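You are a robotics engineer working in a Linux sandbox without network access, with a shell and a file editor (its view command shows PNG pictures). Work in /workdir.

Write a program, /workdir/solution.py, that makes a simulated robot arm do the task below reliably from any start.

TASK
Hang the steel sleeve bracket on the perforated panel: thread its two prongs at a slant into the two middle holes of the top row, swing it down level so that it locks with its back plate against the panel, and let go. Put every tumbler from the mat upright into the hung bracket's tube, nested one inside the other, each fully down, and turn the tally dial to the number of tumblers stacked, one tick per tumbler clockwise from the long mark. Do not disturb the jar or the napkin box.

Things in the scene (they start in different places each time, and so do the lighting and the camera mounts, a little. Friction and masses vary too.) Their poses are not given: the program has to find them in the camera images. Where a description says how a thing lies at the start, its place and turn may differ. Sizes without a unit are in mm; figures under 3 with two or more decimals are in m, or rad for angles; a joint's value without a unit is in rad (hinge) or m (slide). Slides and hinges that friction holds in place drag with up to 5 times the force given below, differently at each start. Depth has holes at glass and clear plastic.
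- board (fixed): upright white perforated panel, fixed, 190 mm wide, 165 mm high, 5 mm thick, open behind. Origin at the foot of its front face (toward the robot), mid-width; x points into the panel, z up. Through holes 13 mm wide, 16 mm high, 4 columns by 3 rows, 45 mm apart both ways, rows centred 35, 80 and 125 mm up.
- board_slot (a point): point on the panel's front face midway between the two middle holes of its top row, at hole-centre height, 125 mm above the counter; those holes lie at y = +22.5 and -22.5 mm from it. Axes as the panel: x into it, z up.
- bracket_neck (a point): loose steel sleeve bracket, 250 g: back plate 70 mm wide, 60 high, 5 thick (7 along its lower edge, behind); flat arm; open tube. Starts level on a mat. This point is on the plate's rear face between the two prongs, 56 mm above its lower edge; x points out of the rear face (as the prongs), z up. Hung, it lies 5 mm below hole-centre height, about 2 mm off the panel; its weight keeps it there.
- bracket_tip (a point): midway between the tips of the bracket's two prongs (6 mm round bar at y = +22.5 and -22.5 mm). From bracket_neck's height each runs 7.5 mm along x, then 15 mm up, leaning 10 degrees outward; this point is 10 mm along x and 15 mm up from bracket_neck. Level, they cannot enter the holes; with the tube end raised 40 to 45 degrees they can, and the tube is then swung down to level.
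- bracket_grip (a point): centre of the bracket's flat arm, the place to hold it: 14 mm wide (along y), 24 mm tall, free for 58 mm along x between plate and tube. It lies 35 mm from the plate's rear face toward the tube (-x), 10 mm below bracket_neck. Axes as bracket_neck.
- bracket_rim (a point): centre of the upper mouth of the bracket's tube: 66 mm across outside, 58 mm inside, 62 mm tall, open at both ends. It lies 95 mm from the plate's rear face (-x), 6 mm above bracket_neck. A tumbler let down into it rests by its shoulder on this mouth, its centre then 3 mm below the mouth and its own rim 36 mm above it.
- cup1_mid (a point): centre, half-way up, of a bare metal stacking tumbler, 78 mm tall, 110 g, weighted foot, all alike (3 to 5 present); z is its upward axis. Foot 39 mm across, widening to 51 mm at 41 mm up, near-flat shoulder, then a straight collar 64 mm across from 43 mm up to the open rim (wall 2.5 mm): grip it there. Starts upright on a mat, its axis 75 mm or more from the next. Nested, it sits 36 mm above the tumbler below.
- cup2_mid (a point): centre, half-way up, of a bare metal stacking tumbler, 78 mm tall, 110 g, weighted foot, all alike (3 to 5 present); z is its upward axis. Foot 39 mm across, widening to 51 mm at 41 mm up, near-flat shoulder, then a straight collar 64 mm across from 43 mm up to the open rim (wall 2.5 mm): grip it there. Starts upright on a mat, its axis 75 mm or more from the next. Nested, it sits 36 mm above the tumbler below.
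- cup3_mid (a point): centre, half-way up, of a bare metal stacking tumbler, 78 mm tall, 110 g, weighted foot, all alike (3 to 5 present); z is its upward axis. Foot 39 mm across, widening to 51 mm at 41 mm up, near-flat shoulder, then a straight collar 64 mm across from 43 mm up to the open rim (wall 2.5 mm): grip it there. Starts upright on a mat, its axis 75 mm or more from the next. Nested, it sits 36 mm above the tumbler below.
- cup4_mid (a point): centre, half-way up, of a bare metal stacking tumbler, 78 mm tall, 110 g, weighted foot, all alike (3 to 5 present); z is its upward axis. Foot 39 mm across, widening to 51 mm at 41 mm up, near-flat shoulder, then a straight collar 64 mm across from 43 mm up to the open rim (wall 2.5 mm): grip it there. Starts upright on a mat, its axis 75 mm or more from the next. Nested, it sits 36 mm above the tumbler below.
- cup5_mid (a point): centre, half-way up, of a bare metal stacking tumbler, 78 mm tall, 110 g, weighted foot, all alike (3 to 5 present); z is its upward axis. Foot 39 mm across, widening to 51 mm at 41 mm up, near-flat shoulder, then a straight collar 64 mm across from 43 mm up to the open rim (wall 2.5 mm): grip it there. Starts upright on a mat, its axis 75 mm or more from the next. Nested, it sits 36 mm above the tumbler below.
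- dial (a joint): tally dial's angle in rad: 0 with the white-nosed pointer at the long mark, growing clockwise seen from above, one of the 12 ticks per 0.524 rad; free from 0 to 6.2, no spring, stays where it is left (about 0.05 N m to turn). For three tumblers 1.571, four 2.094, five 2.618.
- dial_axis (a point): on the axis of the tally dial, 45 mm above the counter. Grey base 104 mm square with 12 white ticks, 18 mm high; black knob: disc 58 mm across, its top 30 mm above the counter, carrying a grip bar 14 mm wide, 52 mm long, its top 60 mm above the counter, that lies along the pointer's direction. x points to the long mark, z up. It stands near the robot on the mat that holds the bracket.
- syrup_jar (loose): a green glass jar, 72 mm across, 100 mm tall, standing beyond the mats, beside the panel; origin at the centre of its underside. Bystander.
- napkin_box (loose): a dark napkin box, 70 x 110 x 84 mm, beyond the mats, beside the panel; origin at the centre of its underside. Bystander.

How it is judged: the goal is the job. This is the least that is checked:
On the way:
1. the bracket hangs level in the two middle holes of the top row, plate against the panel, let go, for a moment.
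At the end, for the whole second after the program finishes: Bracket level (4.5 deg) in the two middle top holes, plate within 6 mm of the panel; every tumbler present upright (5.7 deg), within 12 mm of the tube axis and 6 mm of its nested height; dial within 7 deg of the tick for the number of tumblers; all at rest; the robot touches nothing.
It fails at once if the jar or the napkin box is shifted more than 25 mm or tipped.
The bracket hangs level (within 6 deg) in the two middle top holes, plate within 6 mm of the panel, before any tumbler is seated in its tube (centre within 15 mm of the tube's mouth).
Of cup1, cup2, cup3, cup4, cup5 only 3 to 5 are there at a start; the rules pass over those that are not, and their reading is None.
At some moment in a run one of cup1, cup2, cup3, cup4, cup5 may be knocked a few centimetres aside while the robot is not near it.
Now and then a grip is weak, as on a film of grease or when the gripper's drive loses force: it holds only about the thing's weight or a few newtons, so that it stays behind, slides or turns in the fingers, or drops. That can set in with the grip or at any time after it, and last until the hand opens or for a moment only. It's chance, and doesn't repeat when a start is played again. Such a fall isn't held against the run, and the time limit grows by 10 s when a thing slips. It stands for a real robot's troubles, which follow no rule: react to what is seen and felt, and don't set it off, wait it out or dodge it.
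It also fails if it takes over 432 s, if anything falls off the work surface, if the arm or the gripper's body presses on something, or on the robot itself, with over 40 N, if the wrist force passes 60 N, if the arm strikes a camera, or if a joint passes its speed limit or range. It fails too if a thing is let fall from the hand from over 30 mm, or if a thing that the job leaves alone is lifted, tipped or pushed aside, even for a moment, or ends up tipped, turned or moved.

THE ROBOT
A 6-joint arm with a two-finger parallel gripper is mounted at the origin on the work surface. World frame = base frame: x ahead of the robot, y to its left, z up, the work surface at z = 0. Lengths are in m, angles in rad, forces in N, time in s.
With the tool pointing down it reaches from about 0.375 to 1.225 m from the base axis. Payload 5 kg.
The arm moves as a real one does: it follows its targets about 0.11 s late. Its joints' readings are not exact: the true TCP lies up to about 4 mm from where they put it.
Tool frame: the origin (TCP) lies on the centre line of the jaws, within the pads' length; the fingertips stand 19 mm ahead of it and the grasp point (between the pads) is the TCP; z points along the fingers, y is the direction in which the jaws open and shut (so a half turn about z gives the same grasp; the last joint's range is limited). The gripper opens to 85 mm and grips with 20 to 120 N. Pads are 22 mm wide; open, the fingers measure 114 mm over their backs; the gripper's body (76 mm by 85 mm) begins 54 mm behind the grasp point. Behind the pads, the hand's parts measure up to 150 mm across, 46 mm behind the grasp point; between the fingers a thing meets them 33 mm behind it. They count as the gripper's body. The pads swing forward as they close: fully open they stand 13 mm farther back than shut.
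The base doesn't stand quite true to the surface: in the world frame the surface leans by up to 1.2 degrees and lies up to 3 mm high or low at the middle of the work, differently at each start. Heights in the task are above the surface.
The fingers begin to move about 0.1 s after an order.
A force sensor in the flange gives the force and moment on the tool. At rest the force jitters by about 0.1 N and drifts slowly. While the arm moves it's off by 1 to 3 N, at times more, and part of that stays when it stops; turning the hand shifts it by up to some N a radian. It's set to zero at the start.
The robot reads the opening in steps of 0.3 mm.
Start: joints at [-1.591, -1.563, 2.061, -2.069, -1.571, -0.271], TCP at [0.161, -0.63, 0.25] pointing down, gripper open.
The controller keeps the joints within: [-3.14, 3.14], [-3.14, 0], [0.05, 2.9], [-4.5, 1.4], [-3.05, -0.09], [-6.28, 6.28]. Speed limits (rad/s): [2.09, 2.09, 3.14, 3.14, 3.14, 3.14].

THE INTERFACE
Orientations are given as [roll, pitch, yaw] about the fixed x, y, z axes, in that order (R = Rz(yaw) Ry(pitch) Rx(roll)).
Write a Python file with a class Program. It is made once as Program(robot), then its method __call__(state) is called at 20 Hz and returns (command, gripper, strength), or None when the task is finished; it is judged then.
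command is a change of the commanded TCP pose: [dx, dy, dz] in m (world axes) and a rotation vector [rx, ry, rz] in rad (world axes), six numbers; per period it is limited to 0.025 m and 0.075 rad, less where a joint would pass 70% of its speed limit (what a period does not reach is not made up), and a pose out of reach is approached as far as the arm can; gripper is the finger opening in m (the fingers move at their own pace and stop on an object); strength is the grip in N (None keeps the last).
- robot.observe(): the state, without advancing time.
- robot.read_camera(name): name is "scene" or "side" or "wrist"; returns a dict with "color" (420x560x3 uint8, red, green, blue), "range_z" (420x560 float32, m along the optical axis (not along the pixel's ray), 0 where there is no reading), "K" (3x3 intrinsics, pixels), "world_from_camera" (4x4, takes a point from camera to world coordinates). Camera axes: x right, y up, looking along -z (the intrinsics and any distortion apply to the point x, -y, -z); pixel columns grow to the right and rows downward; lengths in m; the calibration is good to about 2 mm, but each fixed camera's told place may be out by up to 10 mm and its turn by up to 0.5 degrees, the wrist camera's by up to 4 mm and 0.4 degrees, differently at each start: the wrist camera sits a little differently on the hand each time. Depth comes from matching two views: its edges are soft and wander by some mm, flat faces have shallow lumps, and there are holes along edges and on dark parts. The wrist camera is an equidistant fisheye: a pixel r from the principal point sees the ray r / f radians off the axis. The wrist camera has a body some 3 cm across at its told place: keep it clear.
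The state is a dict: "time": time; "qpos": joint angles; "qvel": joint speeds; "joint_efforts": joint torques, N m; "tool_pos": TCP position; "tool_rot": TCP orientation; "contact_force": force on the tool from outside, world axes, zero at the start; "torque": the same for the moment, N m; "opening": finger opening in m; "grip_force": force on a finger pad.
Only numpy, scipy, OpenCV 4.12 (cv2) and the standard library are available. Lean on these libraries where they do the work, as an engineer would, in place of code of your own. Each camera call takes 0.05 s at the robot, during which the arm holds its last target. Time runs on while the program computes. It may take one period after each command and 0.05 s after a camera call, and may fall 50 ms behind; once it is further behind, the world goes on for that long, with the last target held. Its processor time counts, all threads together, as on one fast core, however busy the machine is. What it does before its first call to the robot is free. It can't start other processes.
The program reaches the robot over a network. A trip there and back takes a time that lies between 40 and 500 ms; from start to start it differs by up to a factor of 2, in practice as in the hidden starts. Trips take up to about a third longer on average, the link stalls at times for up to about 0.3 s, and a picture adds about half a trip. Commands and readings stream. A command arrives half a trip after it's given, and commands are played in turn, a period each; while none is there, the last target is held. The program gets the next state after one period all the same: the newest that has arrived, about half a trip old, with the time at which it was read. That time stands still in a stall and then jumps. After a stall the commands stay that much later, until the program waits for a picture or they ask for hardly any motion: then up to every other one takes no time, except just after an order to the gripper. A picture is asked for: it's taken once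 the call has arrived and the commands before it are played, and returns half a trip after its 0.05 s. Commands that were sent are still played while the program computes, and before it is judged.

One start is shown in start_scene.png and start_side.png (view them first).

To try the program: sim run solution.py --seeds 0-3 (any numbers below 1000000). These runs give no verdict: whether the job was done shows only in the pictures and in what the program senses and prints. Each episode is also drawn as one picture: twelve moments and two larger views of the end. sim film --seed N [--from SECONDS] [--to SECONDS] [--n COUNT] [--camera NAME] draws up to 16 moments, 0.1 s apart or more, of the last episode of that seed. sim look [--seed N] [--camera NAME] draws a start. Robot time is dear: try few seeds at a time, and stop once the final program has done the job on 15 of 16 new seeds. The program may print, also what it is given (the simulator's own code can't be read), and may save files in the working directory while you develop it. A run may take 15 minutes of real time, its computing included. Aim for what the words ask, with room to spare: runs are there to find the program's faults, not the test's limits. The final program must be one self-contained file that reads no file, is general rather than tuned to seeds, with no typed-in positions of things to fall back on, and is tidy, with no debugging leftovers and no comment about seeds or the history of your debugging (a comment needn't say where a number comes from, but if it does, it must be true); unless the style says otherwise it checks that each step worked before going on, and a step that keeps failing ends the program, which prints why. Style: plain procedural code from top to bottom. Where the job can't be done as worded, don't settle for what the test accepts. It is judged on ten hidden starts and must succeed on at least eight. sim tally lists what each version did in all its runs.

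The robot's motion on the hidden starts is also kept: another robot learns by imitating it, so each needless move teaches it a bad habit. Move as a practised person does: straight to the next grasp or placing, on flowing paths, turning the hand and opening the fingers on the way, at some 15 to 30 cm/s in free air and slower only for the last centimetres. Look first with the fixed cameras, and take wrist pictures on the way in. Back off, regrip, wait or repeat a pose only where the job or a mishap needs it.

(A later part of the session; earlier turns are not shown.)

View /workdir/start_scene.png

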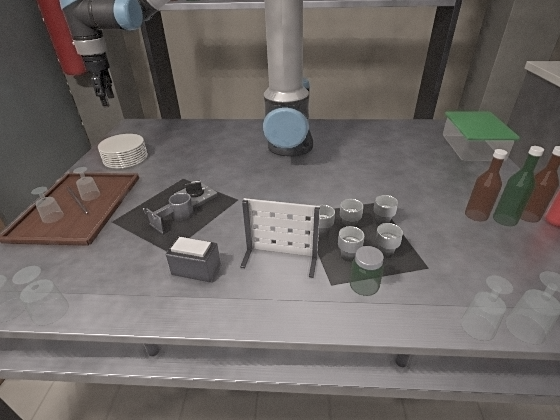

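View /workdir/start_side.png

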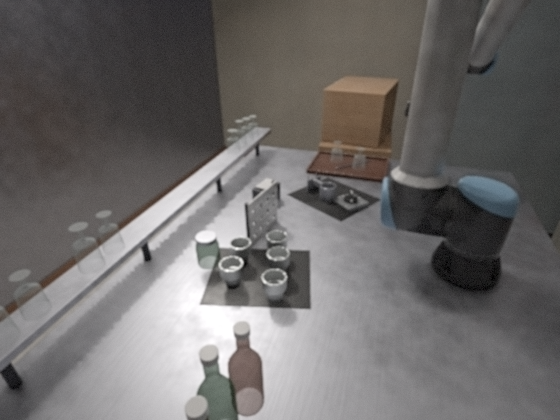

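```bash
cd /workdir; cat > solution.py <<'E'
"""Hang the sleeve bracket, nest the tumblers in its tube and set the tally dial.

The fixed cameras give a rough layout. Wrist pictures, taken on the way in, are
matched to models of the things (depth for surfaces, colour for edges) to get
exact poses. Steps that move the arm are generators yielding one command a period.

Poses are 4x4 matrices. Model dimensions are in mm, everything else in m and rad.
Model origins: panel at board_slot, bracket at bracket_neck, tumbler at the centre
of its rim, dial on its axis at counter height.
"""
from types import SimpleNamespace

import cv2
import numpy as np
from numpy.linalg import inv, norm
from scipy import ndimage
from scipy.optimize import least_squares, minimize
from scipy.spatial.distance import cdist
from scipy.spatial.transform import Rotation

MM = 0.001
DEG = np.pi / 180
PERIOD = 0.05
TRIES = 5

FAST, NEAR, SLOW = 0.27, 0.15, 0.04      # m/s: free air, close to things, last centimetres
TURN_RATE = 1.1                          # rad/s
MARGIN = 0.02                            # kept from obstacles while travelling
BASE_KEEP_OUT = 0.45                     # paths bend round the base at this radius

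SLOT_HEIGHT = 0.125
NECK_HEIGHT = 0.056
CUP_HEIGHT = 0.078
NEST_STEP = 0.036
TICK = np.pi / 6

BRACKET_OPENING, CUP_OPENING, DIAL_OPENING = 0.055, 0.078, 0.045
BRACKET_STRENGTH, CUP_STRENGTH, DIAL_STRENGTH = 50, 30, 40

# Tilt (degrees) and place of the neck (x, z in mm from the slot) that keep the prongs
# clearest of the holes' edges while they are threaded and then swung level.
THREAD = [(45, -26, -3.3), (45, -17, -2.3), (45, -14, -1.4), (45, -11, -0.3), (45, -8, 1.7),
          (45, -5.6, 2.8)]
SWING = [(35, -4.5, 1.5), (25, -3.6, 0.0), (15, -2.6, -1.5), (7, -1.7, -3.0), (2, -1.3, -3.9)]


class Failure(Exception):
    """A step keeps failing; the message says which."""


# ---------------------------------------------------------------- poses

def pose(position=(0, 0, 0), roll=0.0, pitch=0.0, yaw=0.0):
    T = np.eye(4)
    T[:3, :3] = Rotation.from_euler("xyz", [roll, pitch, yaw]).as_matrix()
    T[:3, 3] = position
    return T


def twist(x):
    """Pose from a translation followed by a rotation vector."""
    T = np.eye(4)
    T[:3, :3] = cv2.Rodrigues(np.array(x[3:6], float))[0]
    T[:3, 3] = x[:3]
    return T


def apply(T, points):
    return np.asarray(points) @ T[:3, :3].T + T[:3, 3]


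def step_between(A, B):
    """Translation and rotation vector, in world axes, that take pose A to pose B."""
    turn = Rotation.from_matrix(B[:3, :3] @ A[:3, :3].T).as_rotvec()
    return np.r_[B[:3, 3] - A[:3, 3], turn]


def stepped(T, step):
    out = twist(step)
    out[:3, :3] = out[:3, :3] @ T[:3, :3]
    out[:3, 3] += T[:3, 3]
    return out


def raised(T, height):
    return pose([0, 0, height]) @ T


def backed(hand, distance):
    return hand @ pose([0, 0, -distance])


def heading(T):
    return np.arctan2(T[1, 0], T[0, 0])


def tilt(A, B):
    """Angle between the z axes of two poses."""
    return np.arccos(np.clip(A[:3, 2] @ B[:3, 2], -1, 1))


def wrap(angle):
    return (angle + np.pi) % (2 * np.pi) - np.pi


# The hand leans toward the tube so that it clears the panel when the bracket is tilted.
BRACKET_GRASP = pose([-0.034, 0, -0.010], np.pi, -25 * DEG)
CUP_GRASP = pose([0, 0, -0.017], np.pi)
DIAL_GRASP = pose([0, 0, 0.054], np.pi)
HUNG = pose([-0.002, 0, -0.005])
MOUTH = pose([-0.095, 0, 0.006])


# ---------------------------------------------------------------- models

def box(p, low, high):
    """Signed distance from points to a box."""
    d = np.maximum(np.array(low) * MM - p, p - np.array(high) * MM)
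    return norm(np.maximum(d, 0), axis=1) + np.minimum(d.max(1), 0)


def segment(p, a, b):
    """Distance from points to a line segment."""
    a, b = np.array(a) * MM, np.array(b) * MM
    along = np.clip((p - a) @ (b - a) / ((b - a) @ (b - a)), 0, 1)
    return norm(p - a - along[:, None] * (b - a), axis=1)


def mirrored(p):
    return np.c_[p[:, 0], abs(p[:, 1]), p[:, 2]]


def pads_surface(p, eye):
    return box(mirrored(p), (-11, 42.7, -60), (11, 50, 60))


def panel_surface(p, eye):
    """Thickened, so that points of the front face cannot settle on the back face."""
    return box(p, (0, -95, -125), (40, 95, 40))


def bracket_surface(p, eye):
    p = mirrored(p)
    about_tube = np.c_[np.hypot(p[:, 0] + 0.095, p[:, 1]), p[:, 2]]
    return np.min([box(p, (-5, -35, -56), (0, 35, 4)),
                   box(p, (-64, -7, -22), (-5, 7, 2)),
                   box(about_tube, (29, -56), (33, 6)),
                   segment(p, (0, 22.5, 0), (7.5, 22.5, 0)) - 3 * MM,
                   segment(p, (7.5, 22.5, 0), (10.1, 22.5, 14.8)) - 3 * MM], axis=0)


CUP_OUTSIDE = [(29.5, 0), (32, 0), (32, -35), (25.5, -37), (19.5, -78), (0, -78)]
CUP_INSIDE = [(32, 0), (29.5, 0), (29.5, -34.5), (23, -36.5), (17.5, -72), (0, -72)]


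def cup_surface(p, eye):
    """Distance to that side of the tumbler's wall which faces the eye."""
    section = np.c_[norm(p[:, :2], axis=1), p[:, 2]]
    ray = eye - p
    to_mouth = np.clip(-p[:, 2:] / np.maximum(ray[:, 2:], 1e-6), 0, 1)
    through_mouth = norm((p + ray * to_mouth)[:, :2], axis=1) < 0.031
    inside, outside = (np.min([segment(section, a, b) for a, b in zip(side, side[1:])], axis=0)
                       for side in (CUP_INSIDE, CUP_OUTSIDE))
    return np.where(through_mouth & (eye[2] > 0), inside, outside)


def outline(*chains, spacing=2.0):
    """Points along polylines, each with the direction of its line."""
    rows = []
    for chain in chains:
        chain = np.array(chain, float)
        for a, b in zip(chain, chain[1:]):
            count = max(1, round(norm(b - a) / spacing))
            rows += [np.r_[(a + (b - a) * (i + 0.5) / count) * MM, (b - a) / norm(b - a)]
                     for i in range(count)]
    return np.array(rows)


def circle(radius, z=0.0, x=0.0, count=32):
    angle = np.linspace(0, 2 * np.pi, count + 1)
    return np.c_[x + radius * np.cos(angle), radius * np.sin(angle), np.full(count + 1, z)]


def rectangle(half_x, y0, y1, z):
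    return [(-half_x, y0, z), (half_x, y0, z), (half_x, y1, z), (-half_x, y1, z), (-half_x, y0, z)]


PADS = SimpleNamespace(size=0.06, surface=pads_surface, edges=outline(
    *[[(8, side * 42.7, 4.4), (-8, side * 42.7, 4.4)] for side in (-1, 1)],
    *[[(-11, side * 42.7, 1), (-11, side * 42.7, -12)] for side in (-1, 1)], spacing=1))
PANEL = SimpleNamespace(size=0.16, surface=panel_surface, edges=outline(
    [(0, -95, -100), (0, -95, 40), (0, 95, 40), (0, 95, -100)], [(5, -78, 40), (5, 78, 40)],
    *[[(0, y - 6.5, z - 8), (0, y - 6.5, z + 8), (0, y + 6.5, z + 8), (0, y + 6.5, z - 8),
       (0, y - 6.5, z - 8)] for y in (-67.5, -22.5, 22.5, 67.5) for z in (0, -45)], spacing=3))
BRACKET = SimpleNamespace(size=0.16, surface=bracket_surface, edges=outline(
    [(-60, 7, 2), (-5, 7, 2)], [(-60, -7, 2), (-5, -7, 2)],
    [(-5, 8, 4), (-5, 35, 4), (0, 35, 4), (0, -35, 4), (-5, -35, 4), (-5, -8, 4)],
    circle(33, 6, -95), circle(29, 6, -95)))
CUP = SimpleNamespace(size=0.10, surface=cup_surface, edges=outline(circle(32), circle(29.5), spacing=3))

# Sparse points for clearance checks: tops of obstacles, undersides of loads.
CUP_TOP = circle(32) * MM
PANEL_TOP = outline([(0, -95, 40), (0, 95, 40), (20, 95, 40)], [(0, -95, 40), (20, -95, 40)],
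                    spacing=8)[:, :3]
BRACKET_TOP = np.vstack([BRACKET.edges[::3, :3], [[0.013, 0.0225, 0.018], [0.013, -0.0225, 0.018]]])
BRACKET_BOTTOM = BRACKET_TOP[::2] * [1, 1, 0] - [0, 0, NECK_HEIGHT]
CUP_BOTTOM = np.vstack([circle(32, -35, count=12), circle(20, -78, count=8)]) * MM
NO_LOAD = np.zeros((0, 3))


def hand_points(opening):
    """Outline of fingers, linkage, body, camera and wrist, in the tool frame."""
    half = opening / 2 / MM
    finger = outline(rectangle(11, half, half + 15, 19 - 10 * (opening / 0.085) ** 2),
                     rectangle(15, half, half + 20, -28), spacing=10)[:, :3]
    linkage = outline(rectangle(20, 0, half + 33, -42), spacing=20)[:, :3]
    body = outline(rectangle(38, -43, 43, -54), spacing=20)[:, :3]
    camera = (circle(24, -102, 68, count=8) + [0, 18, 0]) * MM
    wrist = circle(50, -140, count=12) * MM
    side = np.vstack([finger, linkage])
    return np.vstack([side, side * [1, -1, 1], body, camera, wrist])


# ---------------------------------------------------------------- pictures

def make_view(shot, camera, fisheye, depth_scale=1.0):
    """World points of a picture, without the pixels smeared across depth steps."""
    K, depth = shot["K"], shot["range_z"] * np.float32(depth_scale)
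    rows, cols = np.indices(depth.shape)
    kernel = np.ones((3, 3), np.uint8)
    filled = np.where(depth > 0, depth, np.float32(9))
    nearest = cv2.erode(filled, kernel)
    solid = (depth > 0) & (cv2.dilate(depth, kernel) - nearest < 0.04 * depth)
    x, y, z = (cols[solid] - K[0, 2]) / K[0, 0], (rows[solid] - K[1, 2]) / K[1, 1], depth[solid]
    if fisheye:
        angle = np.hypot(x, y) + 1e-9
        x, y = x * np.tan(angle) / angle, y * np.tan(angle) / angle
    gray = cv2.GaussianBlur(shot["color"].mean(2, dtype=np.float32), (0, 0), 0.7)
    return SimpleNamespace(camera=camera, K=K, gray=gray, nearest=cv2.erode(nearest, kernel),
                           points=apply(camera, np.c_[x * z, -y * z, -z]))


def project(view, points):
    """Pixels and depths of world points in a wrist view."""
    c = (points - view.camera[:3, 3]) @ view.camera[:3, :3]
    radius = np.hypot(c[..., 0], c[..., 1]) + 1e-12
    gain = np.arctan2(radius, -c[..., 2]) / radius
    return np.stack([view.K[0, 2] + view.K[0, 0] * gain * c[..., 0],
                     view.K[1, 2] - view.K[1, 1] * gain * c[..., 1]], -1), -c[..., 2]


def sample(image, pixels):
    return ndimage.map_coordinates(image, [pixels[..., 1], pixels[..., 0]], order=1, mode="nearest")


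def in_frame(view, pixels):
    return ((pixels > 4) & (pixels < np.array(view.gray.shape[::-1]) - 5)).all(-1)


def fit_counter(points):
    """Frame on the counter, with x and y as the world's."""
    p = points[::7]
    p = p[(abs(p[:, 2]) < 0.04) & (p[:, 0] > 0.15) & (p[:, 0] < 0.85) & (abs(p[:, 1]) < 0.55)]
    if len(p) < 200:
        raise Failure("the counter is not in view")
    design, close = np.c_[p[:, :2], np.ones(len(p))], np.ones(len(p), bool)
    for gate in (0.02, 0.01, 0.005, 0.003, 0.003):
        plane = np.linalg.lstsq(design[close], p[close, 2], rcond=None)[0]
        close = abs(p[:, 2] - design @ plane) < gate
    return pose([0, 0, plane[2]], np.arctan(plane[1]), -np.arctan(plane[0]))


def match_edges(view, T, edges, reach):
    """For each visible model edge point, the picture's edge within `reach` pixels of it."""
    pixels, depth = project(view, apply(T, edges[:, :3]))
    along = project(view, apply(T, edges[:, :3] + MM * edges[:, 3:]))[0] - pixels
    along /= norm(along, axis=1, keepdims=True) + 1e-9
    across = along[:, ::-1] * [1, -1]
    offsets = np.arange(-reach - 1, reach + 1.01, 0.25)
    scan = pixels[:, None] + offsets[:, None] * across[:, None]
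    profile = np.mean([sample(view.gray, scan + k * along[:, None]) for k in (-1, 0, 1)], axis=0)
    slope, offsets = abs(profile[:, 4:] - profile[:, :-4]), offsets[3:-3]
    peaks = slope[:, 1:-1] * (slope[:, 1:-1] >= np.maximum(slope[:, 2:], slope[:, :-2]))
    best = (np.sqrt(peaks) * np.exp(-0.5 * (offsets / reach) ** 2)).argmax(1)
    contrast = peaks[np.arange(len(best)), best]
    seen = (contrast > 2.5) & in_frame(view, pixels) & (sample(view.nearest, pixels) > depth - 0.02)
    found = pixels + offsets[best, None] * across
    return edges[seen, :3], found[seen], across[seen], np.minimum(contrast[seen] / 8, 1)


def fit_model(view, model, guess, shift, turn, gates=(0.008, 0.003), reaches=(4, 2.5), stretch=1e-5):
    """Refine a pose: first on depth, within narrowing gates, then on colour edges as well.

    `shift`, `turn` and `stretch` say how far place, attitude (model axes) and the depth scale
    may be off. The result has the pose, the depth scale and the count of points on the surface.
    """
    eye = view.camera[:3, 3]
    nearby = view.points[norm(view.points - guess[:3, 3], axis=1) < model.size]
    thinning = max(1, len(nearby) // 6000)
    nearby = nearby[::thinning]
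    spread = np.r_[np.broadcast_to(shift, 3), np.broadcast_to(turn, 3), stretch]

    def distance(x, points):
        to_model = inv(guess @ twist(x))
        return model.surface(apply(to_model, eye + (points - eye) * (1 + x[6])), apply(to_model, eye))

    def residuals(scaled, points, gate, matches, reach):
        x = scaled * spread
        errors = distance(x, points) * 3 / gate
        if reach:
            spots, found, across, weight = matches
            off = ((project(view, apply(guess @ twist(x), spots))[0] - found) * across).sum(1)
            errors = np.r_[errors, off * weight * 5 / reach]
        return np.r_[np.sign(errors) * np.sqrt(np.log1p(errors ** 2)), 3 * scaled]

    x = np.zeros(7)
    for gate, reach in [(g, 0) for g in gates] + [(gates[-1], r) for r in reaches]:
        points = nearby[abs(distance(x, nearby)) < gate]
        matches = match_edges(view, guess @ twist(x), model.edges, reach) if reach else None
        x = spread * least_squares(residuals, x / spread + 1e-2, method="lm", max_nfev=80, xtol=1e-3,
                                   ftol=1e-3, args=(points[::max(1, len(points) // 300)], gate,
                                                    matches, reach)).x
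    support = thinning * int((abs(distance(x, nearby)) < 1.5 * MM).sum())
    return SimpleNamespace(pose=guess @ twist(x), scale=1 + x[6], support=support)


def calibrate_wrist(cell):
    """Correct the wrist camera's told mount so that the open pads appear where they are."""
    shot = cell.robot.read_camera("wrist")
    told = inv(cell.hand) @ shot["world_from_camera"]
    view = make_view(shot, told, fisheye=True)
    view.points = view.points[(view.points[:, 2] > -0.026) & (view.points[:, 2] < -0.003)]
    pads = fit_model(view, PADS, np.eye(4), 0.005, 1e-5, (0.006, 0.002), (6, 4, 2.5), stretch=0.003)
    if pads.support < 200:
        raise Failure("the wrist camera does not see the fingers")
    cell.told_mount, cell.mount = told, inv(pads.pose) @ told


def look(cell):
    """Take a wrist picture; its points leave out the counter."""
    yield from hold(cell, 2)
    shot = cell.robot.read_camera("wrist")
    hand = shot["world_from_camera"] @ inv(cell.told_mount)
    view = make_view(shot, hand @ cell.mount, True, cell.depth_scale)
    view.hand, view.counter = hand, fit_counter(view.points)
    view.points = view.points[apply(inv(view.counter), view.points)[:, 2] > 0.008]
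    cell.counter = view.counter
    return view


# ---------------------------------------------------------------- layout seen from above

CELL = 0.004
MAP_CORNER = np.array([0.16, -0.6])
MAP_SHAPE = (185, 300)


def layer(points, low, high):
    """Map of the counter: 1 where there are points between two heights."""
    cells = np.round((points[(points[:, 2] > low) & (points[:, 2] < high), :2] - MAP_CORNER) / CELL)
    cells = cells[((cells >= 0) & (cells < MAP_SHAPE)).all(1)].astype(int)
    image = np.zeros(MAP_SHAPE, np.float32)
    image[cells[:, 0], cells[:, 1]] = 1
    return image


def cover(image, region, size=0.044, yaw=0.0):
    """For every cell, the share of a region centred on it that is set in the map."""
    n = round(size / CELL)
    i, j = np.mgrid[-n:n + 1, -n:n + 1] * CELL / MM
    kernel = region(i * np.cos(yaw) + j * np.sin(yaw), j * np.cos(yaw) - i * np.sin(yaw))
    return cv2.filter2D(image, -1, np.float32(kernel / kernel.sum()), borderType=cv2.BORDER_CONSTANT)


def annulus(inner, outer):
    return lambda x, y: (np.hypot(x, y) >= inner) & (np.hypot(x, y) < outer)


def peak(scores):
    """Highest score of a map and its place on the counter."""
    index = np.unravel_index(scores.argmax(), scores.shape)
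    return scores[index], MAP_CORNER + CELL * np.array(index)


def find_panel(points):
    labels, count = ndimage.label(layer(points[points[:, 0] < 0.85], 0.12, 0.175), np.ones((3, 3)))
    if not count:
        raise Failure("the panel is not in view")
    cells = MAP_CORNER + CELL * np.argwhere(labels == np.bincount(labels[labels > 0]).argmax())
    centre = cells.mean(0)
    normal = np.linalg.svd(cells - centre, full_matrices=False)[2][1]
    normal *= np.sign(normal @ centre)
    return pose([*centre, SLOT_HEIGHT], yaw=np.arctan2(normal[1], normal[0]))


def find_bracket(points):
    """Score and pose of the best match for a bracket that stands level on the counter."""
    def arm_and_plate(x, y):
        return (abs(y) < 7) & (abs(x - 62) < 28) | (abs(y) < 35) & (abs(x - 94) < 5)

    def beside_arm(x, y):
        return (abs(abs(y) - 26) < 10) & (abs(x - 60) < 20)

    tops = layer(points, 0.045, 0.067)
    tube = cover(tops, annulus(27, 35)) - 3 * cover(layer(points, 0.07, 0.18), annulus(0, 36))
    matches = [(*peak(tube + cover(tops, arm_and_plate, 0.108, yaw) - cover(tops, beside_arm, 0.108, yaw)), yaw)
               for yaw in np.arange(-180, 180, 10) * DEG]
    score, centre, yaw = max(matches, key=lambda match: match[0])
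    return score, pose([*centre, NECK_HEIGHT], yaw=yaw) @ pose([0.095, 0, 0])


def find_dial(points):
    tops = layer(points, 0.045, 0.067)
    scores = (cover(layer(points, 0.012, 0.035), annulus(0, 52), 0.056) + cover(tops, annulus(0, 20))
              - 2 * cover(tops, annulus(32, 52), 0.056) - 3 * cover(layer(points, 0.07, 0.18), annulus(0, 36)))
    return pose([*peak(scores)[1], 0])


def find_rims(points, least):
    """Poses of the upright tumblers: empty rings at rim height with nothing above them."""
    rims = layer(points, 0.062, 0.086)
    scores = (cover(rims, annulus(27, 35)) - cover(rims, annulus(0, 20)) - cover(rims, annulus(39, 44))
              - 2 * cover(layer(points, 0.09, 0.18), annulus(0, 36)))
    found = []
    while scores.max() > least:
        centre = peak(scores)[1]
        found.append(pose([*centre, CUP_HEIGHT]))
        row, col = np.round((centre - MAP_CORNER) / CELL).astype(int)
        cv2.circle(scores, (int(col), int(row)), 14, 0, -1)
    return found


def fixed_points(cell):
    """What the two fixed cameras see above the counter, in its frame, and that frame."""
    clouds, frames = [], []
    for name in ("scene", "side"):
        shot = cell.robot.read_camera(name)
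        points = make_view(shot, shot["world_from_camera"], fisheye=False).points
        frames.append(fit_counter(points))
        points = apply(inv(frames[-1]), points)
        clouds.append(points[(points[:, 2] > 0.012) & (points[:, 2] < 0.28) & (abs(points[:, 1]) < 0.7)
                             & (points[:, 0] > 0.15) & (points[:, 0] < 0.95)
                             & (norm(points[:, :2], axis=1) > 0.33)])
    return np.vstack(clouds), stepped(frames[0], step_between(*frames) / 2)


def away_from(points, others, distance):
    """The points that are farther than `distance`, seen from above, from all the others."""
    if not len(points) or not len(others):
        return points
    return points[cdist(points[:, :2], np.asarray(others)[:, :2]).min(1) > distance]


def highest(points, cell_size, least):
    """The top point of each column that holds at least `least` points."""
    points = points[np.argsort(-points[:, 2])]
    columns = np.floor(points[:, :2] / cell_size).astype(int) @ [10000, 1]
    _, first, counts = np.unique(columns, return_index=True, return_counts=True)
    return points[first[counts >= least]]


def survey(cell):
    """Rough poses of everything, and the tops of the things that stay where they are."""
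    points, cell.counter = fixed_points(cell)
    panel, dial, cups = find_panel(points), find_dial(points), find_rims(points, 0.3)
    score, bracket = find_bracket(points)
    if score < 0.6:
        raise Failure("the bracket is not in view")
    tops = highest(points[points[:, 2] > 0.04], 0.012, 4)
    tops = away_from(tops, [cup[:3, 3] for cup in cups], 0.055)
    tops = away_from(tops, np.vstack([apply(bracket, BRACKET_TOP), apply(panel, PANEL_TOP)]), 0.03)
    # Only the caps of glass bottles show in depth, so their bodies are added round them.
    caps = highest(tops[tops[:, 2] > 0.19], 0.03, 1)
    bottles = (caps[:, None] + circle(0.025, count=8)).reshape(-1, 3)
    cell.fixtures = apply(cell.counter, np.vstack([tops, bottles]))
    cell.panel, cell.bracket, cell.dial = cell.counter @ panel, cell.counter @ bracket, cell.counter @ dial
    cell.cups = [cell.counter @ cup for cup in cups]


# ---------------------------------------------------------------- motion

def send(cell, step):
    cell.hand = stepped(cell.hand, step)
    cell.state = yield step, cell.opening, cell.strength


def hold(cell, periods):
    for _ in range(periods):
        yield from send(cell, np.zeros(6))


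def glide(cell, way, stop=None):
    """Flow through (pose, speed) waypoints with rounded corners. False if `stop` ended it."""
    poses = [cell.hand] + [T for T, _ in way]
    steps = [step_between(A, B) for A, B in zip(poses, poses[1:])]
    times = np.cumsum([0] + [max(norm(step[:3]) / speed, norm(step[3:]) / TURN_RATE, 1e-4)
                             for step, (_, speed) in zip(steps, way)])
    rows = []
    for at in np.interp(np.arange(0, times[-1] + PERIOD, PERIOD), times, np.arange(len(times))):
        leg = min(int(at), len(steps) - 1)
        rows.append(stepped(poses[leg], steps[leg] * (at - leg))[:3])
    window = np.hanning(11)[1:-1]
    rows = ndimage.convolve1d(np.pad(rows, ((4, 4), (0, 0), (0, 0)), "edge"), window / window.sum(),
                              axis=0, mode="nearest")
    for row in rows[1:]:
        u, _, vt = np.linalg.svd(row[:, :3])
        target = np.eye(4)
        target[:3, :3], target[:3, 3] = u @ vt, row[:, 3]
        yield from send(cell, step_between(cell.hand, target))
        if stop and stop():
            return False
    return True


def pushed(cell, limit):
    """A test for `glide`: has the force on the hand changed by more than `limit` since now?"""
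    start = np.array(cell.state["contact_force"])
    return lambda: norm(cell.state["contact_force"] - start) > limit


def emptied(cell, width):
    """A test for `glide`: have the fingers lost a thing of this width?"""
    return lambda: cell.state["opening"] < width - 0.006


def obstacles(cell, without=None):
    """Tops of everything on the counter but the tumbler `without`."""
    parts = [cell.fixtures, apply(cell.panel, PANEL_TOP)]
    parts += [apply(cup, CUP_TOP) for cup in cell.cups + cell.stack if cup is not without]
    if cell.bracket is not None:
        parts.append(apply(cell.bracket, BRACKET_TOP))
    return np.vstack(parts)


def clearance(points, tops):
    """Least sideways gap between the points and the obstacles that reach up to them."""
    gaps = cdist(points[:, :2], tops[:, :2])
    return gaps[tops[:, 2] > points[:, 2:] - 0.008].min(initial=1.0)


def route(cell, start, goal, load=NO_LOAD):
    """Waypoints of the lowest arch from start to goal that clears all obstacles."""
    body, tops = np.vstack([hand_points(max(cell.opening, 0.064)), load]), obstacles(cell)
    whole = step_between(start, goal)
    shares = np.linspace(0, 1, 3 + int(max(norm(whole[:2]) / 0.02, norm(whole[3:]) / 0.2)))
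    keep_out = min(BASE_KEEP_OUT, norm(start[:2, 3]), norm(goal[:2, 3]))
    poses, needed = [], []
    for share in shares:
        T = stepped(start, whole * share)
        T[:2, 3] *= max(1, keep_out / norm(T[:2, 3]))
        points, close = apply(T, body), tops[norm(tops[:, :2] - T[:2, 3], axis=1) < 0.2]
        lack = close[:, 2] + MARGIN - points[:, 2:]
        poses.append(T)
        needed.append(lack[cdist(points[:, :2], close[:, :2]) < MARGIN].max(initial=0.0))
    arch = np.array(needed)
    for i in range(len(arch)):
        for j in range(i + 2, len(arch)):
            arch[i:j + 1] = np.maximum(arch[i:j + 1], np.linspace(needed[i], needed[j], j - i + 1))
    return [(raised(T, lift), FAST) for T, lift in zip(poses, arch)] + [(goal, NEAR)]


def work_fingers(cell, opening):
    """Order the fingers to an opening, wait until they stand, and return where that is."""
    cell.opening = opening
    start, history = cell.state, []
    while cell.state["time"] < start["time"] + 2.5:
        yield from hold(cell, 1)
        now = cell.state
        history.append(now)
        earlier = [state for state in history if state["time"] <= now["time"] - 0.09]
        moved = abs(now["opening"] - start["opening"]) > 0.003
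        still = earlier and abs(now["opening"] - earlier[-1]["opening"]) < 0.0005
        if abs(now["opening"] - opening) < 0.003 or moved and still:
            break
    return cell.state["opening"]


def grasp(cell, way, width, strength):
    """Follow `way` down to a thing and close on it. If it is not held, reopen and back out."""
    start, opening = cell.hand, cell.opening
    if (yield from glide(cell, way, pushed(cell, 20))):
        cell.strength = strength
        if abs((yield from work_fingers(cell, 0.0)) - width) < 0.005:
            return True
        yield from work_fingers(cell, opening)
    yield from glide(cell, [(T, NEAR) for T, _ in way[-2::-1]] + [(start, NEAR)])
    return False


# ---------------------------------------------------------------- bracket

def neck_pose(cell, degrees, x, z):
    return cell.panel @ pose([x * MM, 0, z * MM], pitch=degrees * DEG)


def see_panel(cell, view):
    panel = fit_model(view, PANEL, cell.panel, 0.02, (0.03, 0.03, 0.2), (0.02, 0.008, 0.003), (6, 4, 2.5),
                      stretch=0.02)
    if panel.support < 3000:
        raise Failure("the panel is not where the fixed cameras showed it")
    cell.panel = panel.pose
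    cell.depth_scale *= panel.scale
    eye = view.camera[:3, 3]
    view.points = eye + (view.points - eye) * panel.scale
    view.points = view.points[apply(inv(cell.panel), view.points)[:, 0] < -0.0025]


def pick_bracket(cell):
    """Grasp the bracket where it stands. Returns its pose in the hand, or None."""
    cell.opening = BRACKET_OPENING
    yield from glide(cell, route(cell, cell.hand, backed(cell.bracket @ BRACKET_GRASP, 0.14)))
    view = yield from look(cell)
    score, rough = find_bracket(apply(inv(view.counter), view.points))
    if score < 0.9:
        raise Failure("no level bracket is in view")
    cell.bracket = fit_model(view, BRACKET, view.counter @ rough, (0.01, 0.01, 0.002), (0.003, 0.003, 0.2)).pose
    hand = cell.bracket @ BRACKET_GRASP
    way = [(backed(hand, 0.07), FAST), (backed(hand, 0.015), NEAR), (hand, 1.5 * SLOW)]
    if (yield from grasp(cell, way, 0.014, BRACKET_STRENGTH)):
        return inv(BRACKET_GRASP)
    return None


def see_held_bracket(view):
    """Pose of the bracket in the hand, which it may have turned or slid in, or None."""
    in_hand = apply(inv(view.hand), view.points)
    view.points = view.points[(in_hand[:, 0] > 0.015) & (in_hand[:, 2] > -0.03)]
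    pivot = pose(BRACKET_GRASP[:3, 3])
    guess = view.hand @ inv(BRACKET_GRASP)
    fit = fit_model(view, BRACKET, guess, (0.005, 0.002, 0.005), (0.005, 0.05, 0.005))
    return inv(view.hand) @ fit.pose if fit.support > 800 else None


def thread_bracket(cell, held):
    """Thread the prongs and swing the bracket level; back out if it meets resistance."""
    hand_at = [neck_pose(cell, *stage) @ inv(held) for stage in THREAD + SWING]
    way = ([(hand_at[0], NEAR)] + [(T, 0.018) for T in hand_at[1:len(THREAD)]]
           + [(T, 0.022) for T in hand_at[len(THREAD):]])
    return (yield from glide(cell, way, pushed(cell, 30)))


def hang_bracket(cell):
    for _ in range(TRIES):
        held = yield from pick_bracket(cell)
        if held is None:
            continue
        cell.bracket = None
        before_panel = neck_pose(cell, 0, -60, 25) @ inv(held)
        yield from glide(cell, route(cell, cell.hand, before_panel, apply(held, BRACKET_BOTTOM)))
        view = yield from look(cell)
        see_panel(cell, view)
        held = see_held_bracket(view)
        if held is None:
            raise Failure("bracket lost")
        if not (yield from thread_bracket(cell, held)):
            raise Failure("bracket jammed")
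        yield from work_fingers(cell, 0.035)
        cell.opening = CUP_OPENING
        yield from glide(cell, [(backed(cell.hand, 0.11), NEAR)])
        view = yield from look(cell)
        see_panel(cell, view)
        fit = fit_model(view, BRACKET, cell.panel @ HUNG, 0.005, 0.05)
        cell.bracket = fit.pose
        off = inv(cell.panel @ HUNG) @ fit.pose
        if fit.support > 800 and (abs(off[:3, 3]) < [0.003, 0.005, 0.003]).all() and tilt(off, np.eye(4)) < 3 * DEG:
            return
        raise Failure("bracket does not hang")
    raise Failure("the bracket could not be hung")


# ---------------------------------------------------------------- tumblers

def see_cups(cell, view):
    """Bring the list of tumblers on the counter up to date; return those in this view."""
    seen = []
    for rough in find_rims(apply(inv(view.counter), view.points), 0.3):
        fit = fit_model(view, CUP, view.counter @ rough, (0.01, 0.01, 0.001), 1e-3, (0.005, 0.003), ())
        if fit.support > 500:
            seen.append(fit.pose)

    def may_be_there(cup):
        pixels, depth = project(view, apply(cup, CUP_TOP - [0, 0, 0.015]))
        bare = in_frame(view, pixels) & (sample(view.nearest, pixels) > depth + 0.03)
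        return bare.mean() < 0.4 and all(norm(cup[:2, 3] - other[:2, 3]) > 0.05 for other in seen)

    cell.cups = seen + [cup for cup in cell.cups if may_be_there(cup)]
    return seen


def hand_yaw(cell):
    """The hand's heading, counting the whole turns of the last joint."""
    joints = cell.state["qpos"][0] - cell.state["qpos"][5]
    return joints + wrap(heading(cell.hand) - joints)


def plan_cup_grasp(cell, cup, extra=NO_LOAD):
    """The grasp with room for the fingers that needs least turning, and its merit."""
    tops = np.vstack([obstacles(cell, without=cup), extra])
    tops = tops[norm(tops[:, :2] - cup[:2, 3], axis=1) < 0.16]
    body, now = hand_points(CUP_OPENING), hand_yaw(cell)
    options = []
    for turn in np.arange(-170, 171, 10) * DEG:
        if abs(now + turn) < 3.5:
            hand = cup @ pose(yaw=now + turn - heading(cup)) @ CUP_GRASP
            room = clearance(apply(hand, body), tops)
            options.append((min(room, 0.016) + min(room, 0.007) - 0.003 * abs(turn), hand))
    return max(options, key=lambda option: option[0])


def pick_cup(cell):
    """Grasp the handiest tumbler. Returns its pose in the hand, or None."""
    cell.opening = CUP_OPENING
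    plans = [(*plan_cup_grasp(cell, cup), cup) for cup in cell.cups]
    _, hand, cup = max(plans, key=lambda plan: plan[0] - 0.04 * norm(plan[2][:2, 3] - cell.hand[:2, 3]))
    yield from glide(cell, route(cell, cell.hand, backed(hand, 0.10)))
    view = yield from look(cell)
    seen = [other for other in see_cups(cell, view) if norm(other[:2, 3] - cup[:2, 3]) < 0.07]
    if not seen:
        cell.cups = [other for other in cell.cups if other is not cup]
        return None
    cup = min(seen, key=lambda other: norm(other[:2, 3] - cup[:2, 3]))
    below_hand = view.points[apply(inv(view.hand), view.points)[:, 2] > 0.03]
    around = highest(away_from(below_hand, [cup[:3, 3]], 0.038), 0.005, 4)
    _, hand = plan_cup_grasp(cell, cup, around)
    way = route(cell, cell.hand, backed(hand, 0.055)) + [(backed(hand, 0.015), NEAR), (hand, 1.5 * SLOW)]
    if not (yield from grasp(cell, way, 0.064, CUP_STRENGTH)):
        return None
    cell.cups = [other for other in cell.cups if other is not cup]
    return inv(CUP_GRASP)


def next_seat(cell):
    """Pose of a tumbler nested on the stack, turned as the hand is."""
    mouth = cell.bracket @ MOUTH
    top = apply(inv(mouth), cell.stack[-1][:3, 3]) if cell.stack else np.zeros(3)
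    centring = np.clip(-top[:2], -MM, MM)
    return mouth @ pose(top + [*centring, NEST_STEP], yaw=heading(cell.hand) - heading(mouth))


def see_held_cup(view):
    """Pose of the tumbler in the hand, which it may have turned or slid in, or None."""
    in_hand = apply(inv(view.hand), view.points)
    view.points = view.points[(in_hand[:, 2] > -0.03) & (abs(in_hand[:, 1]) < 0.029)]
    fit = fit_model(view, CUP, view.hand @ inv(CUP_GRASP), (0.005, 0.002, 0.01), (0.005, 0.1, 1e-5))
    return inv(view.hand) @ fit.pose if fit.support > 2000 else None


def place_cup(cell, held):
    seat = next_seat(cell)
    above = seat @ pose([0, 0, CUP_HEIGHT - NEST_STEP + 0.022])
    yield from glide(cell, route(cell, cell.hand, above @ inv(held), apply(held, CUP_BOTTOM)))
    held = see_held_cup((yield from look(cell)))
    if held is None:
        raise Failure("cup lost")
    way = [(seat @ pose([0, 0, height]) @ inv(held), speed)
           for height, speed in ((0.048, NEAR), (0.018, 0.1), (0.001, SLOW))]
    if not (yield from glide(cell, way, pushed(cell, 15))):
        raise Failure("cup jammed")
    yield from work_fingers(cell, CUP_OPENING)
    yield from glide(cell, [(raised(cell.hand, 0.06), NEAR)])
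    view = yield from look(cell)
    fit = fit_model(view, CUP, seat, 0.005, (0.03, 0.03, 1e-5))
    off = inv(seat) @ fit.pose
    if fit.support < 1500 or abs(off[2, 3]) > 0.004 or tilt(off, np.eye(4)) > 4 * DEG:
        raise Failure("cup not seated")
    cell.stack.append(fit.pose)


def stack_cups(cell):
    while cell.cups:
        held = yield from pick_cup(cell)
        if held is not None:
            yield from place_cup(cell, held)


# ---------------------------------------------------------------- dial

def marks_image(view):
    """The picture with only its thin white marks left, evened out between light and shade."""
    ground = cv2.morphologyEx(view.gray, cv2.MORPH_OPEN, np.ones((15, 15), np.uint8))
    return cv2.GaussianBlur(np.clip((view.gray - ground) / (view.gray + 10), 0, 0.4), (0, 0), 1.0)


def see_dial(cell, view):
    """Pose of the dial, with x toward the long mark, from its ring of ticks."""
    marks = marks_image(view)
    ticks = np.array([[r * np.cos(k * TICK), r * np.sin(k * TICK), 0.0185]
                      for k in range(12) for r in (0.0435, 0.046, 0.0485)])

    def whiteness(centres, yaw, spots):
        world = apply(view.counter, np.atleast_2d(centres)[:, None] + apply(pose(yaw=yaw), spots))
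        return sample(marks, project(view, world)[0]).mean(1)

    rough = apply(inv(view.counter), cell.dial[:3, 3]) * [1, 1, 0]
    centres = rough + np.mgrid[-30:31:2, -30:31:2, 0:1].reshape(3, -1).T * MM
    yaws = np.arange(0, 30, 2) * DEG
    scores = np.array([whiteness(centres, yaw, ticks) for yaw in yaws])
    i, j = np.unravel_index(scores.argmax(), scores.shape)
    start = np.r_[centres[j, :2] / MM, yaws[i] / DEG]
    best = minimize(lambda x: -whiteness([x[0] * MM, x[1] * MM, 0], x[2] * DEG, ticks)[0], start,
                    method="Nelder-Mead",
                    options={"initial_simplex": start + np.eye(4, 3), "xatol": 0.05, "fatol": 1e-3})
    if -best.fun < 0.12:
        raise Failure("the dial's ticks are not in view")
    centre, yaws = [best.x[0] * MM, best.x[1] * MM, 0], best.x[2] * DEG + TICK * np.arange(12)
    long_mark = np.array([[r, side, 18.5] for r in range(37, 52, 2) for side in (-1.5, 0, 1.5)]) * MM
    yaw = max(yaws, key=lambda yaw: whiteness(centre, yaw, long_mark)[0])
    return view.counter @ pose(centre, yaw=yaw)


def read_dial(cell, view):
    """The dial's angle, from the white stripe on the pointer's half of the grip bar."""
    marks = marks_image(view)
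    angles = np.arange(0, 360, 0.5) * DEG
    turn = np.exp(-1j * angles)[:, None, None]
    stripe = np.arange(3, 25, 1.5) + 1j * np.arange(-2, 2.1, 0.4)[:, None]

    def whiteness(spots):
        spots = turn * spots * MM
        world = apply(cell.dial, np.stack([spots.real, spots.imag, np.full(spots.shape, 0.0605)], -1))
        return sample(marks, project(view, world)[0]).mean(2)

    scores = sum(whiteness(stripe + 1j * side) * weight
                 for side, weight in ((-1.2, 0.5), (1.2, 0.5), (-3.2, -0.5), (3.2, -0.5))).max(1)
    if scores.max() < 0.1:
        raise Failure("the dial's pointer is not in view")
    angle = angles[scores.argmax()]
    return angle - 2 * np.pi if angle > 6.24 else angle


def plan_dial_turn(cell, angle, target):
    """Hand poses that take the knob from `angle` to `target`, chosen for room and least turning."""
    body, tops, now = hand_points(DIAL_OPENING), obstacles(cell), hand_yaw(cell)
    tops = tops[norm(tops[:, :2] - cell.dial[:2, 3], axis=1) < 0.16]
    tops = away_from(tops, [cell.dial[:3, 3]], 0.06)
    options = []
    for half_turn in (0, np.pi):
        sweep = [cell.dial @ pose(yaw=half_turn - a) @ DIAL_GRASP for a in np.linspace(angle, target, 13)]
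        turn = wrap(heading(sweep[0]) - now)
        room = min(clearance(apply(hand, body), tops) for hand in sweep)
        overwound = max(abs(now + turn), abs(now + turn + angle - target)) > 5.2
        options.append((min(room, 0.015) - 0.002 * abs(turn) - overwound, sweep))
    return max(options, key=lambda option: option[0])[1]


def set_dial(cell, count):
    target = count * TICK
    cell.opening = DIAL_OPENING
    yaw = np.clip(hand_yaw(cell), -1.5, 1.5)
    over_dial = cell.dial @ pose(yaw=yaw - heading(cell.dial)) @ DIAL_GRASP @ pose([-0.035, 0, -0.10])
    yield from glide(cell, route(cell, cell.hand, over_dial))
    view = yield from look(cell)
    cell.dial = see_dial(cell, view)
    for _ in range(TRIES):
        angle = read_dial(cell, view)
        if abs(angle - target) < 3.5 * DEG:
            return
        sweep = plan_dial_turn(cell, angle, target)
        way = route(cell, cell.hand, backed(sweep[0], 0.05))
        way += [(backed(sweep[0], 0.012), NEAR), (sweep[0], 1.5 * SLOW)]
        if (yield from grasp(cell, way, 0.014, DIAL_STRENGTH)):
            yield from glide(cell, [(hand, NEAR) for hand in sweep[1:]], pushed(cell, 35))
            yield from work_fingers(cell, DIAL_OPENING)
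            cell.opening = CUP_OPENING
            yield from glide(cell, [(backed(cell.hand, 0.07), NEAR)])
        view = yield from look(cell)
    raise Failure("the dial does not stay at its tick")


# ---------------------------------------------------------------- the job

def job(robot, state):
    cell = SimpleNamespace(robot=robot, state=state, hand=pose(state["tool_pos"], *state["tool_rot"]),
                           opening=0.085, strength=CUP_STRENGTH, depth_scale=1.0, stack=[])
    survey(cell)
    calibrate_wrist(cell)
    yield from hang_bracket(cell)
    yield from stack_cups(cell)
    yield from set_dial(cell, len(cell.stack))
    print(f"Done: bracket hung, {len(cell.stack)} tumblers stacked, dial set.")


class Program:
    def __init__(self, robot):
        self.robot = robot
        self.steps = None

    def __call__(self, state):
        try:
            if self.steps is None:
                self.steps = job(self.robot, state)
                return next(self.steps)
            return self.steps.send(state)
        except StopIteration:
            return None
        except Failure as failure:
            print(f"Stopped: {failure}.")
            return None
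E
cat > t.py <<'E'
from solution import *
import solution as S,pickle,time
np.set_printoptions(suppress=True,linewidth=200,precision=3)
def show(T):return np.r_[T[:3,3]*1e3,Rotation.from_matrix(T[:3,:3]).as_euler('xyz',degrees=True)].round(1)
truth=[4,4,5,4,3,3,3,3,5,4,4,4,3,4,3,4]
def mk(d):
    st=d['st'];return SimpleNamespace(robot=SimpleNamespace(read_camera=lambda n:d[n]),state=st,hand=pose(st["tool_pos"],*st["tool_rot"]),depth_scale=1.,stack=[],opening=.085,strength=1)
def run(g):
    try:
        next(g)
        while 1:g.send(c.state)
    except StopIteration as e:return e.value
pk=S.peak
for s in range(16):
    d=pickle.load(open(f'd/s{s}.pkl','rb'));c=mk(d);t=time.time();survey(c);calibrate_wrist(c);t=time.time()-t
    P,_=fixed_points(c);sc=[]
    S.peak=lambda x:(sc.append(round(float(x.max()),2)),pk(x))[1]
    find_rims(P,0.1);S.peak=pk
    print(s,truth[s],len(c.cups),sc[:7],round(find_bracket(P)[0],2),show(c.bracket)[[0,1,5]],show(c.panel)[[0,1,5]],show(c.dial)[:2],len(c.fixtures),show(c.mount@inv(c.told_mount))[:3],round(t,2))
for s in range(3):
    d=pickle.load(open(f'd/e{s}.pkl','rb'));c=mk(d);survey(c);calibrate_wrist(c)
    def L(k):
        d['wrist']=d[k];return run(look(c))
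    t=time.time();v=L('br');sc,r=find_bracket(apply(inv(v.counter),v.points));f=fit_model(v,BRACKET,v.counter@r,(0.01,0.01,0.002),(0.003,0.003,0.2));print('br',sc,show(v.counter@r),show(f.pose),f.support,time.time()-t)
    t=time.time();v=L('pan');see_panel(c,v);print(show(c.panel),c.depth_scale,time.time()-t)
    t=time.time();v=L('cup');print([show(x)[:3] for x in c.cups]);print([show(x)[:3] for x in see_cups(c,v)],len(c.cups),time.time()-t)
    t=time.time();v=L('dial');c.dial=see_dial(c,v);print(show(c.dial),read_dial(c,v)/DEG,time.time()-t)
E
OMP_NUM_THREADS=1 python3 t.py
```

```text
0 4 2 [0.33, 0.31, 0.24, 0.23, 0.12, 0.1] 1.73 [474.  315.6  10. ] [634.2 -89.7  -6.3] [304. 376.] 757 [ 1.5 -1.2  1.1] 0.37
1 4 2 [0.53, 0.33, 0.22, 0.21, 0.14, 0.11] 1.7 [598.5 240.5  10. ] [710.6 -70.4  -3.5] [411.9 272. ] 786 [1.1 2.8 0.2] 0.36
2 5 2 [0.38, 0.37, 0.25, 0.19, 0.18, 0.14, 0.1] 1.56 [614.6 214.9  -0. ] [555.3 -19.1  -3.3] [464.  295.9] 844 [ 2.7 -0.3 -1.1] 0.36
3 4 3 [0.54, 0.43, 0.33, 0.23, 0.12, 0.11, 0.1] 1.71 [609.6 212.    0. ] [645.9 -28.3  -5.2] [431.9 264. ] 740 [-0.7  0.1  1.5] 0.37
4 3 3 [0.54, 0.53, 0.47, 0.11] 1.1 [ 553.9 -111.1   50. ] [679.5 -62.8  -6.9] [ 384. -176.] 755 [-1.3  0.1 -3.4] 0.36
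5 3 3 [0.49, 0.46, 0.35, 0.12, 0.11, 0.11, 0.1] 1.71 [599.1 139.1   0. ] [707.2 -40.5  -8.3] [416. 200.] 712 [-3.1 -0.8 -2.1] 0.36
6 3 2 [0.65, 0.42, 0.29, 0.11] 1.69 [601.8 248.3  20. ] [592.1  45.1   1.3] [420. 196.] 763 [-0.3 -1.1  2.6] 0.34
7 3 1 [0.53, 0.28, 0.21, 0.11, 0.1, 0.1] 1.79 [545.1 379.5  10. ] [626.7  55.1  -7.4] [380. 284.] 806 [-0.3  1.4  0.5] 0.34
8 5 1 [0.31, 0.22, 0.18, 0.16, 0.13, 0.11] 1.48 [569.6 264.9  20. ] [607.5  87.2   5.8] [396. 236.] 894 [0.4 1.6 0.1] 0.34
9 4 4 [0.48, 0.48, 0.46, 0.41, 0.11, 0.11, 0.11] 1.39 [ 499.  -188.5   30. ] [658.3  71.1  -5.9] [ 332. -268.] 742 [-0.5 -1.4  0.4] 0.34
10 4 4 [0.45, 0.45, 0.41, 0.39, 0.17, 0.11, 0.11] 1.65 [590.3 222.9 -10. ] [617.7  71.6  -4.1] [404. 236.] 772 [ 1.7  2.6 -2.1] 0.35
11 4 1 [0.31, 0.3, 0.24, 0.24, 0.16, 0.11] 1.11 [ 620.9 -168.1  -20. ] [692.9 -75.3 -10.1] [ 436. -140.] 860 [ 2.6 -0.9 -2.1] 0.35
12 3 3 [0.74, 0.74, 0.6, 0.15, 0.12, 0.12] 1.62 [ 634.1 -239.2   -0. ] [574.7 139.6  -5.8] [ 451.9 -224. ] 717 [-1.9  0.5  2.1] 0.34
13 4 4 [0.66, 0.6, 0.58, 0.55, 0.13, 0.11, 0.1] 1.61 [ 587.7 -344.3   -0. ] [717.6 -13.1   7.3] [ 411.9 -356. ] 748 [-0.4 -1.7  1. ] 0.34
14 3 3 [0.56, 0.36, 0.32, 0.13, 0.1] 1.48 [ 596.9 -179.2   10. ] [684.9  49.5  -1. ] [ 412. -160.] 672 [ 1.1 -0.8  0.3] 0.35
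15 4 4 [0.78, 0.77, 0.73, 0.73, 0.13, 0.12, 0.11] 1.47 [ 670.9 -113.     0. ] [532.7  67.6  -9.1] [ 492. -164.] 748 [-1.1  3.8  2. ] 0.34
br 1.5330815 [470.3 319.3  63.4   1.3   0.5  10. ] [470.9 317.1  61.9   1.2   0.5   8.9] 2990 0.3273470401763916
[633.7 -82.1 125.2   1.4   0.4  -4.9] 1.0079392864618377 0.06194758415222168
[array([ 560.5, -305.2,   75.9]), array([ 432.5, -313.2,   76.7])]
[array([ 538.8, -214.2,   80.3]), array([ 434.9, -304.2,   78.5]), array([ 565.8, -303.2,   77.9]), array([ 409.3, -212.7,   81. ])] 4 0.16410398483276367
[301.2 376.6   7.4   0.9   0.6 -10.2] 281.5 0.08983349800109863
br 1.6362746 [594.9 244.2  54.6   0.6   1.5  10. ] [594.1 243.   53.8   0.6   1.4   9.9] 3130 0.3173801898956299
[706.9 -69.7 121.8   0.5   1.3  -3.4] 1.0003682587191671 0.05661654472351074
[array([ 465.3, -188. ,   75.7]), array([ 469.3, -280. ,   75.6])]
[array([ 482.9, -357.1,   79. ]), array([ 468.9, -275.6,   80.3]), array([ 466.5, -183.2,   81.1]), array([ 603.2, -211.5,   78.1])] 4 0.1461493968963623
[411.7 273.9   3.1  -0.4   1.4 -23.7] 247.50000000000003 0.08423590660095215
br 1.6847588 [611.3 210.9  57.    1.1   0.3   0. ] [613.4 213.9  56.6   1.1   0.2   2.3] 2823 0.3099477291107178
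[553.  -30.3 123.4   1.2  -0.1   0.1] 0.9957324910165054 0.0606534481048584
[array([ 579.6, -305.5,   66.8]), array([ 579.5, -217.5,   68.5])]
[array([ 459.6, -271.9,   75.5]), array([ 587.1, -309. ,   74.8]), array([ 586.4, -219.8,   76.5]), array([ 482.5, -370.2,   73.7])] 4 0.15343379974365234
[451.7 290.7   4.3   0.8  -0.    9.8] 233.49999999999997 0.0837712287902832
```

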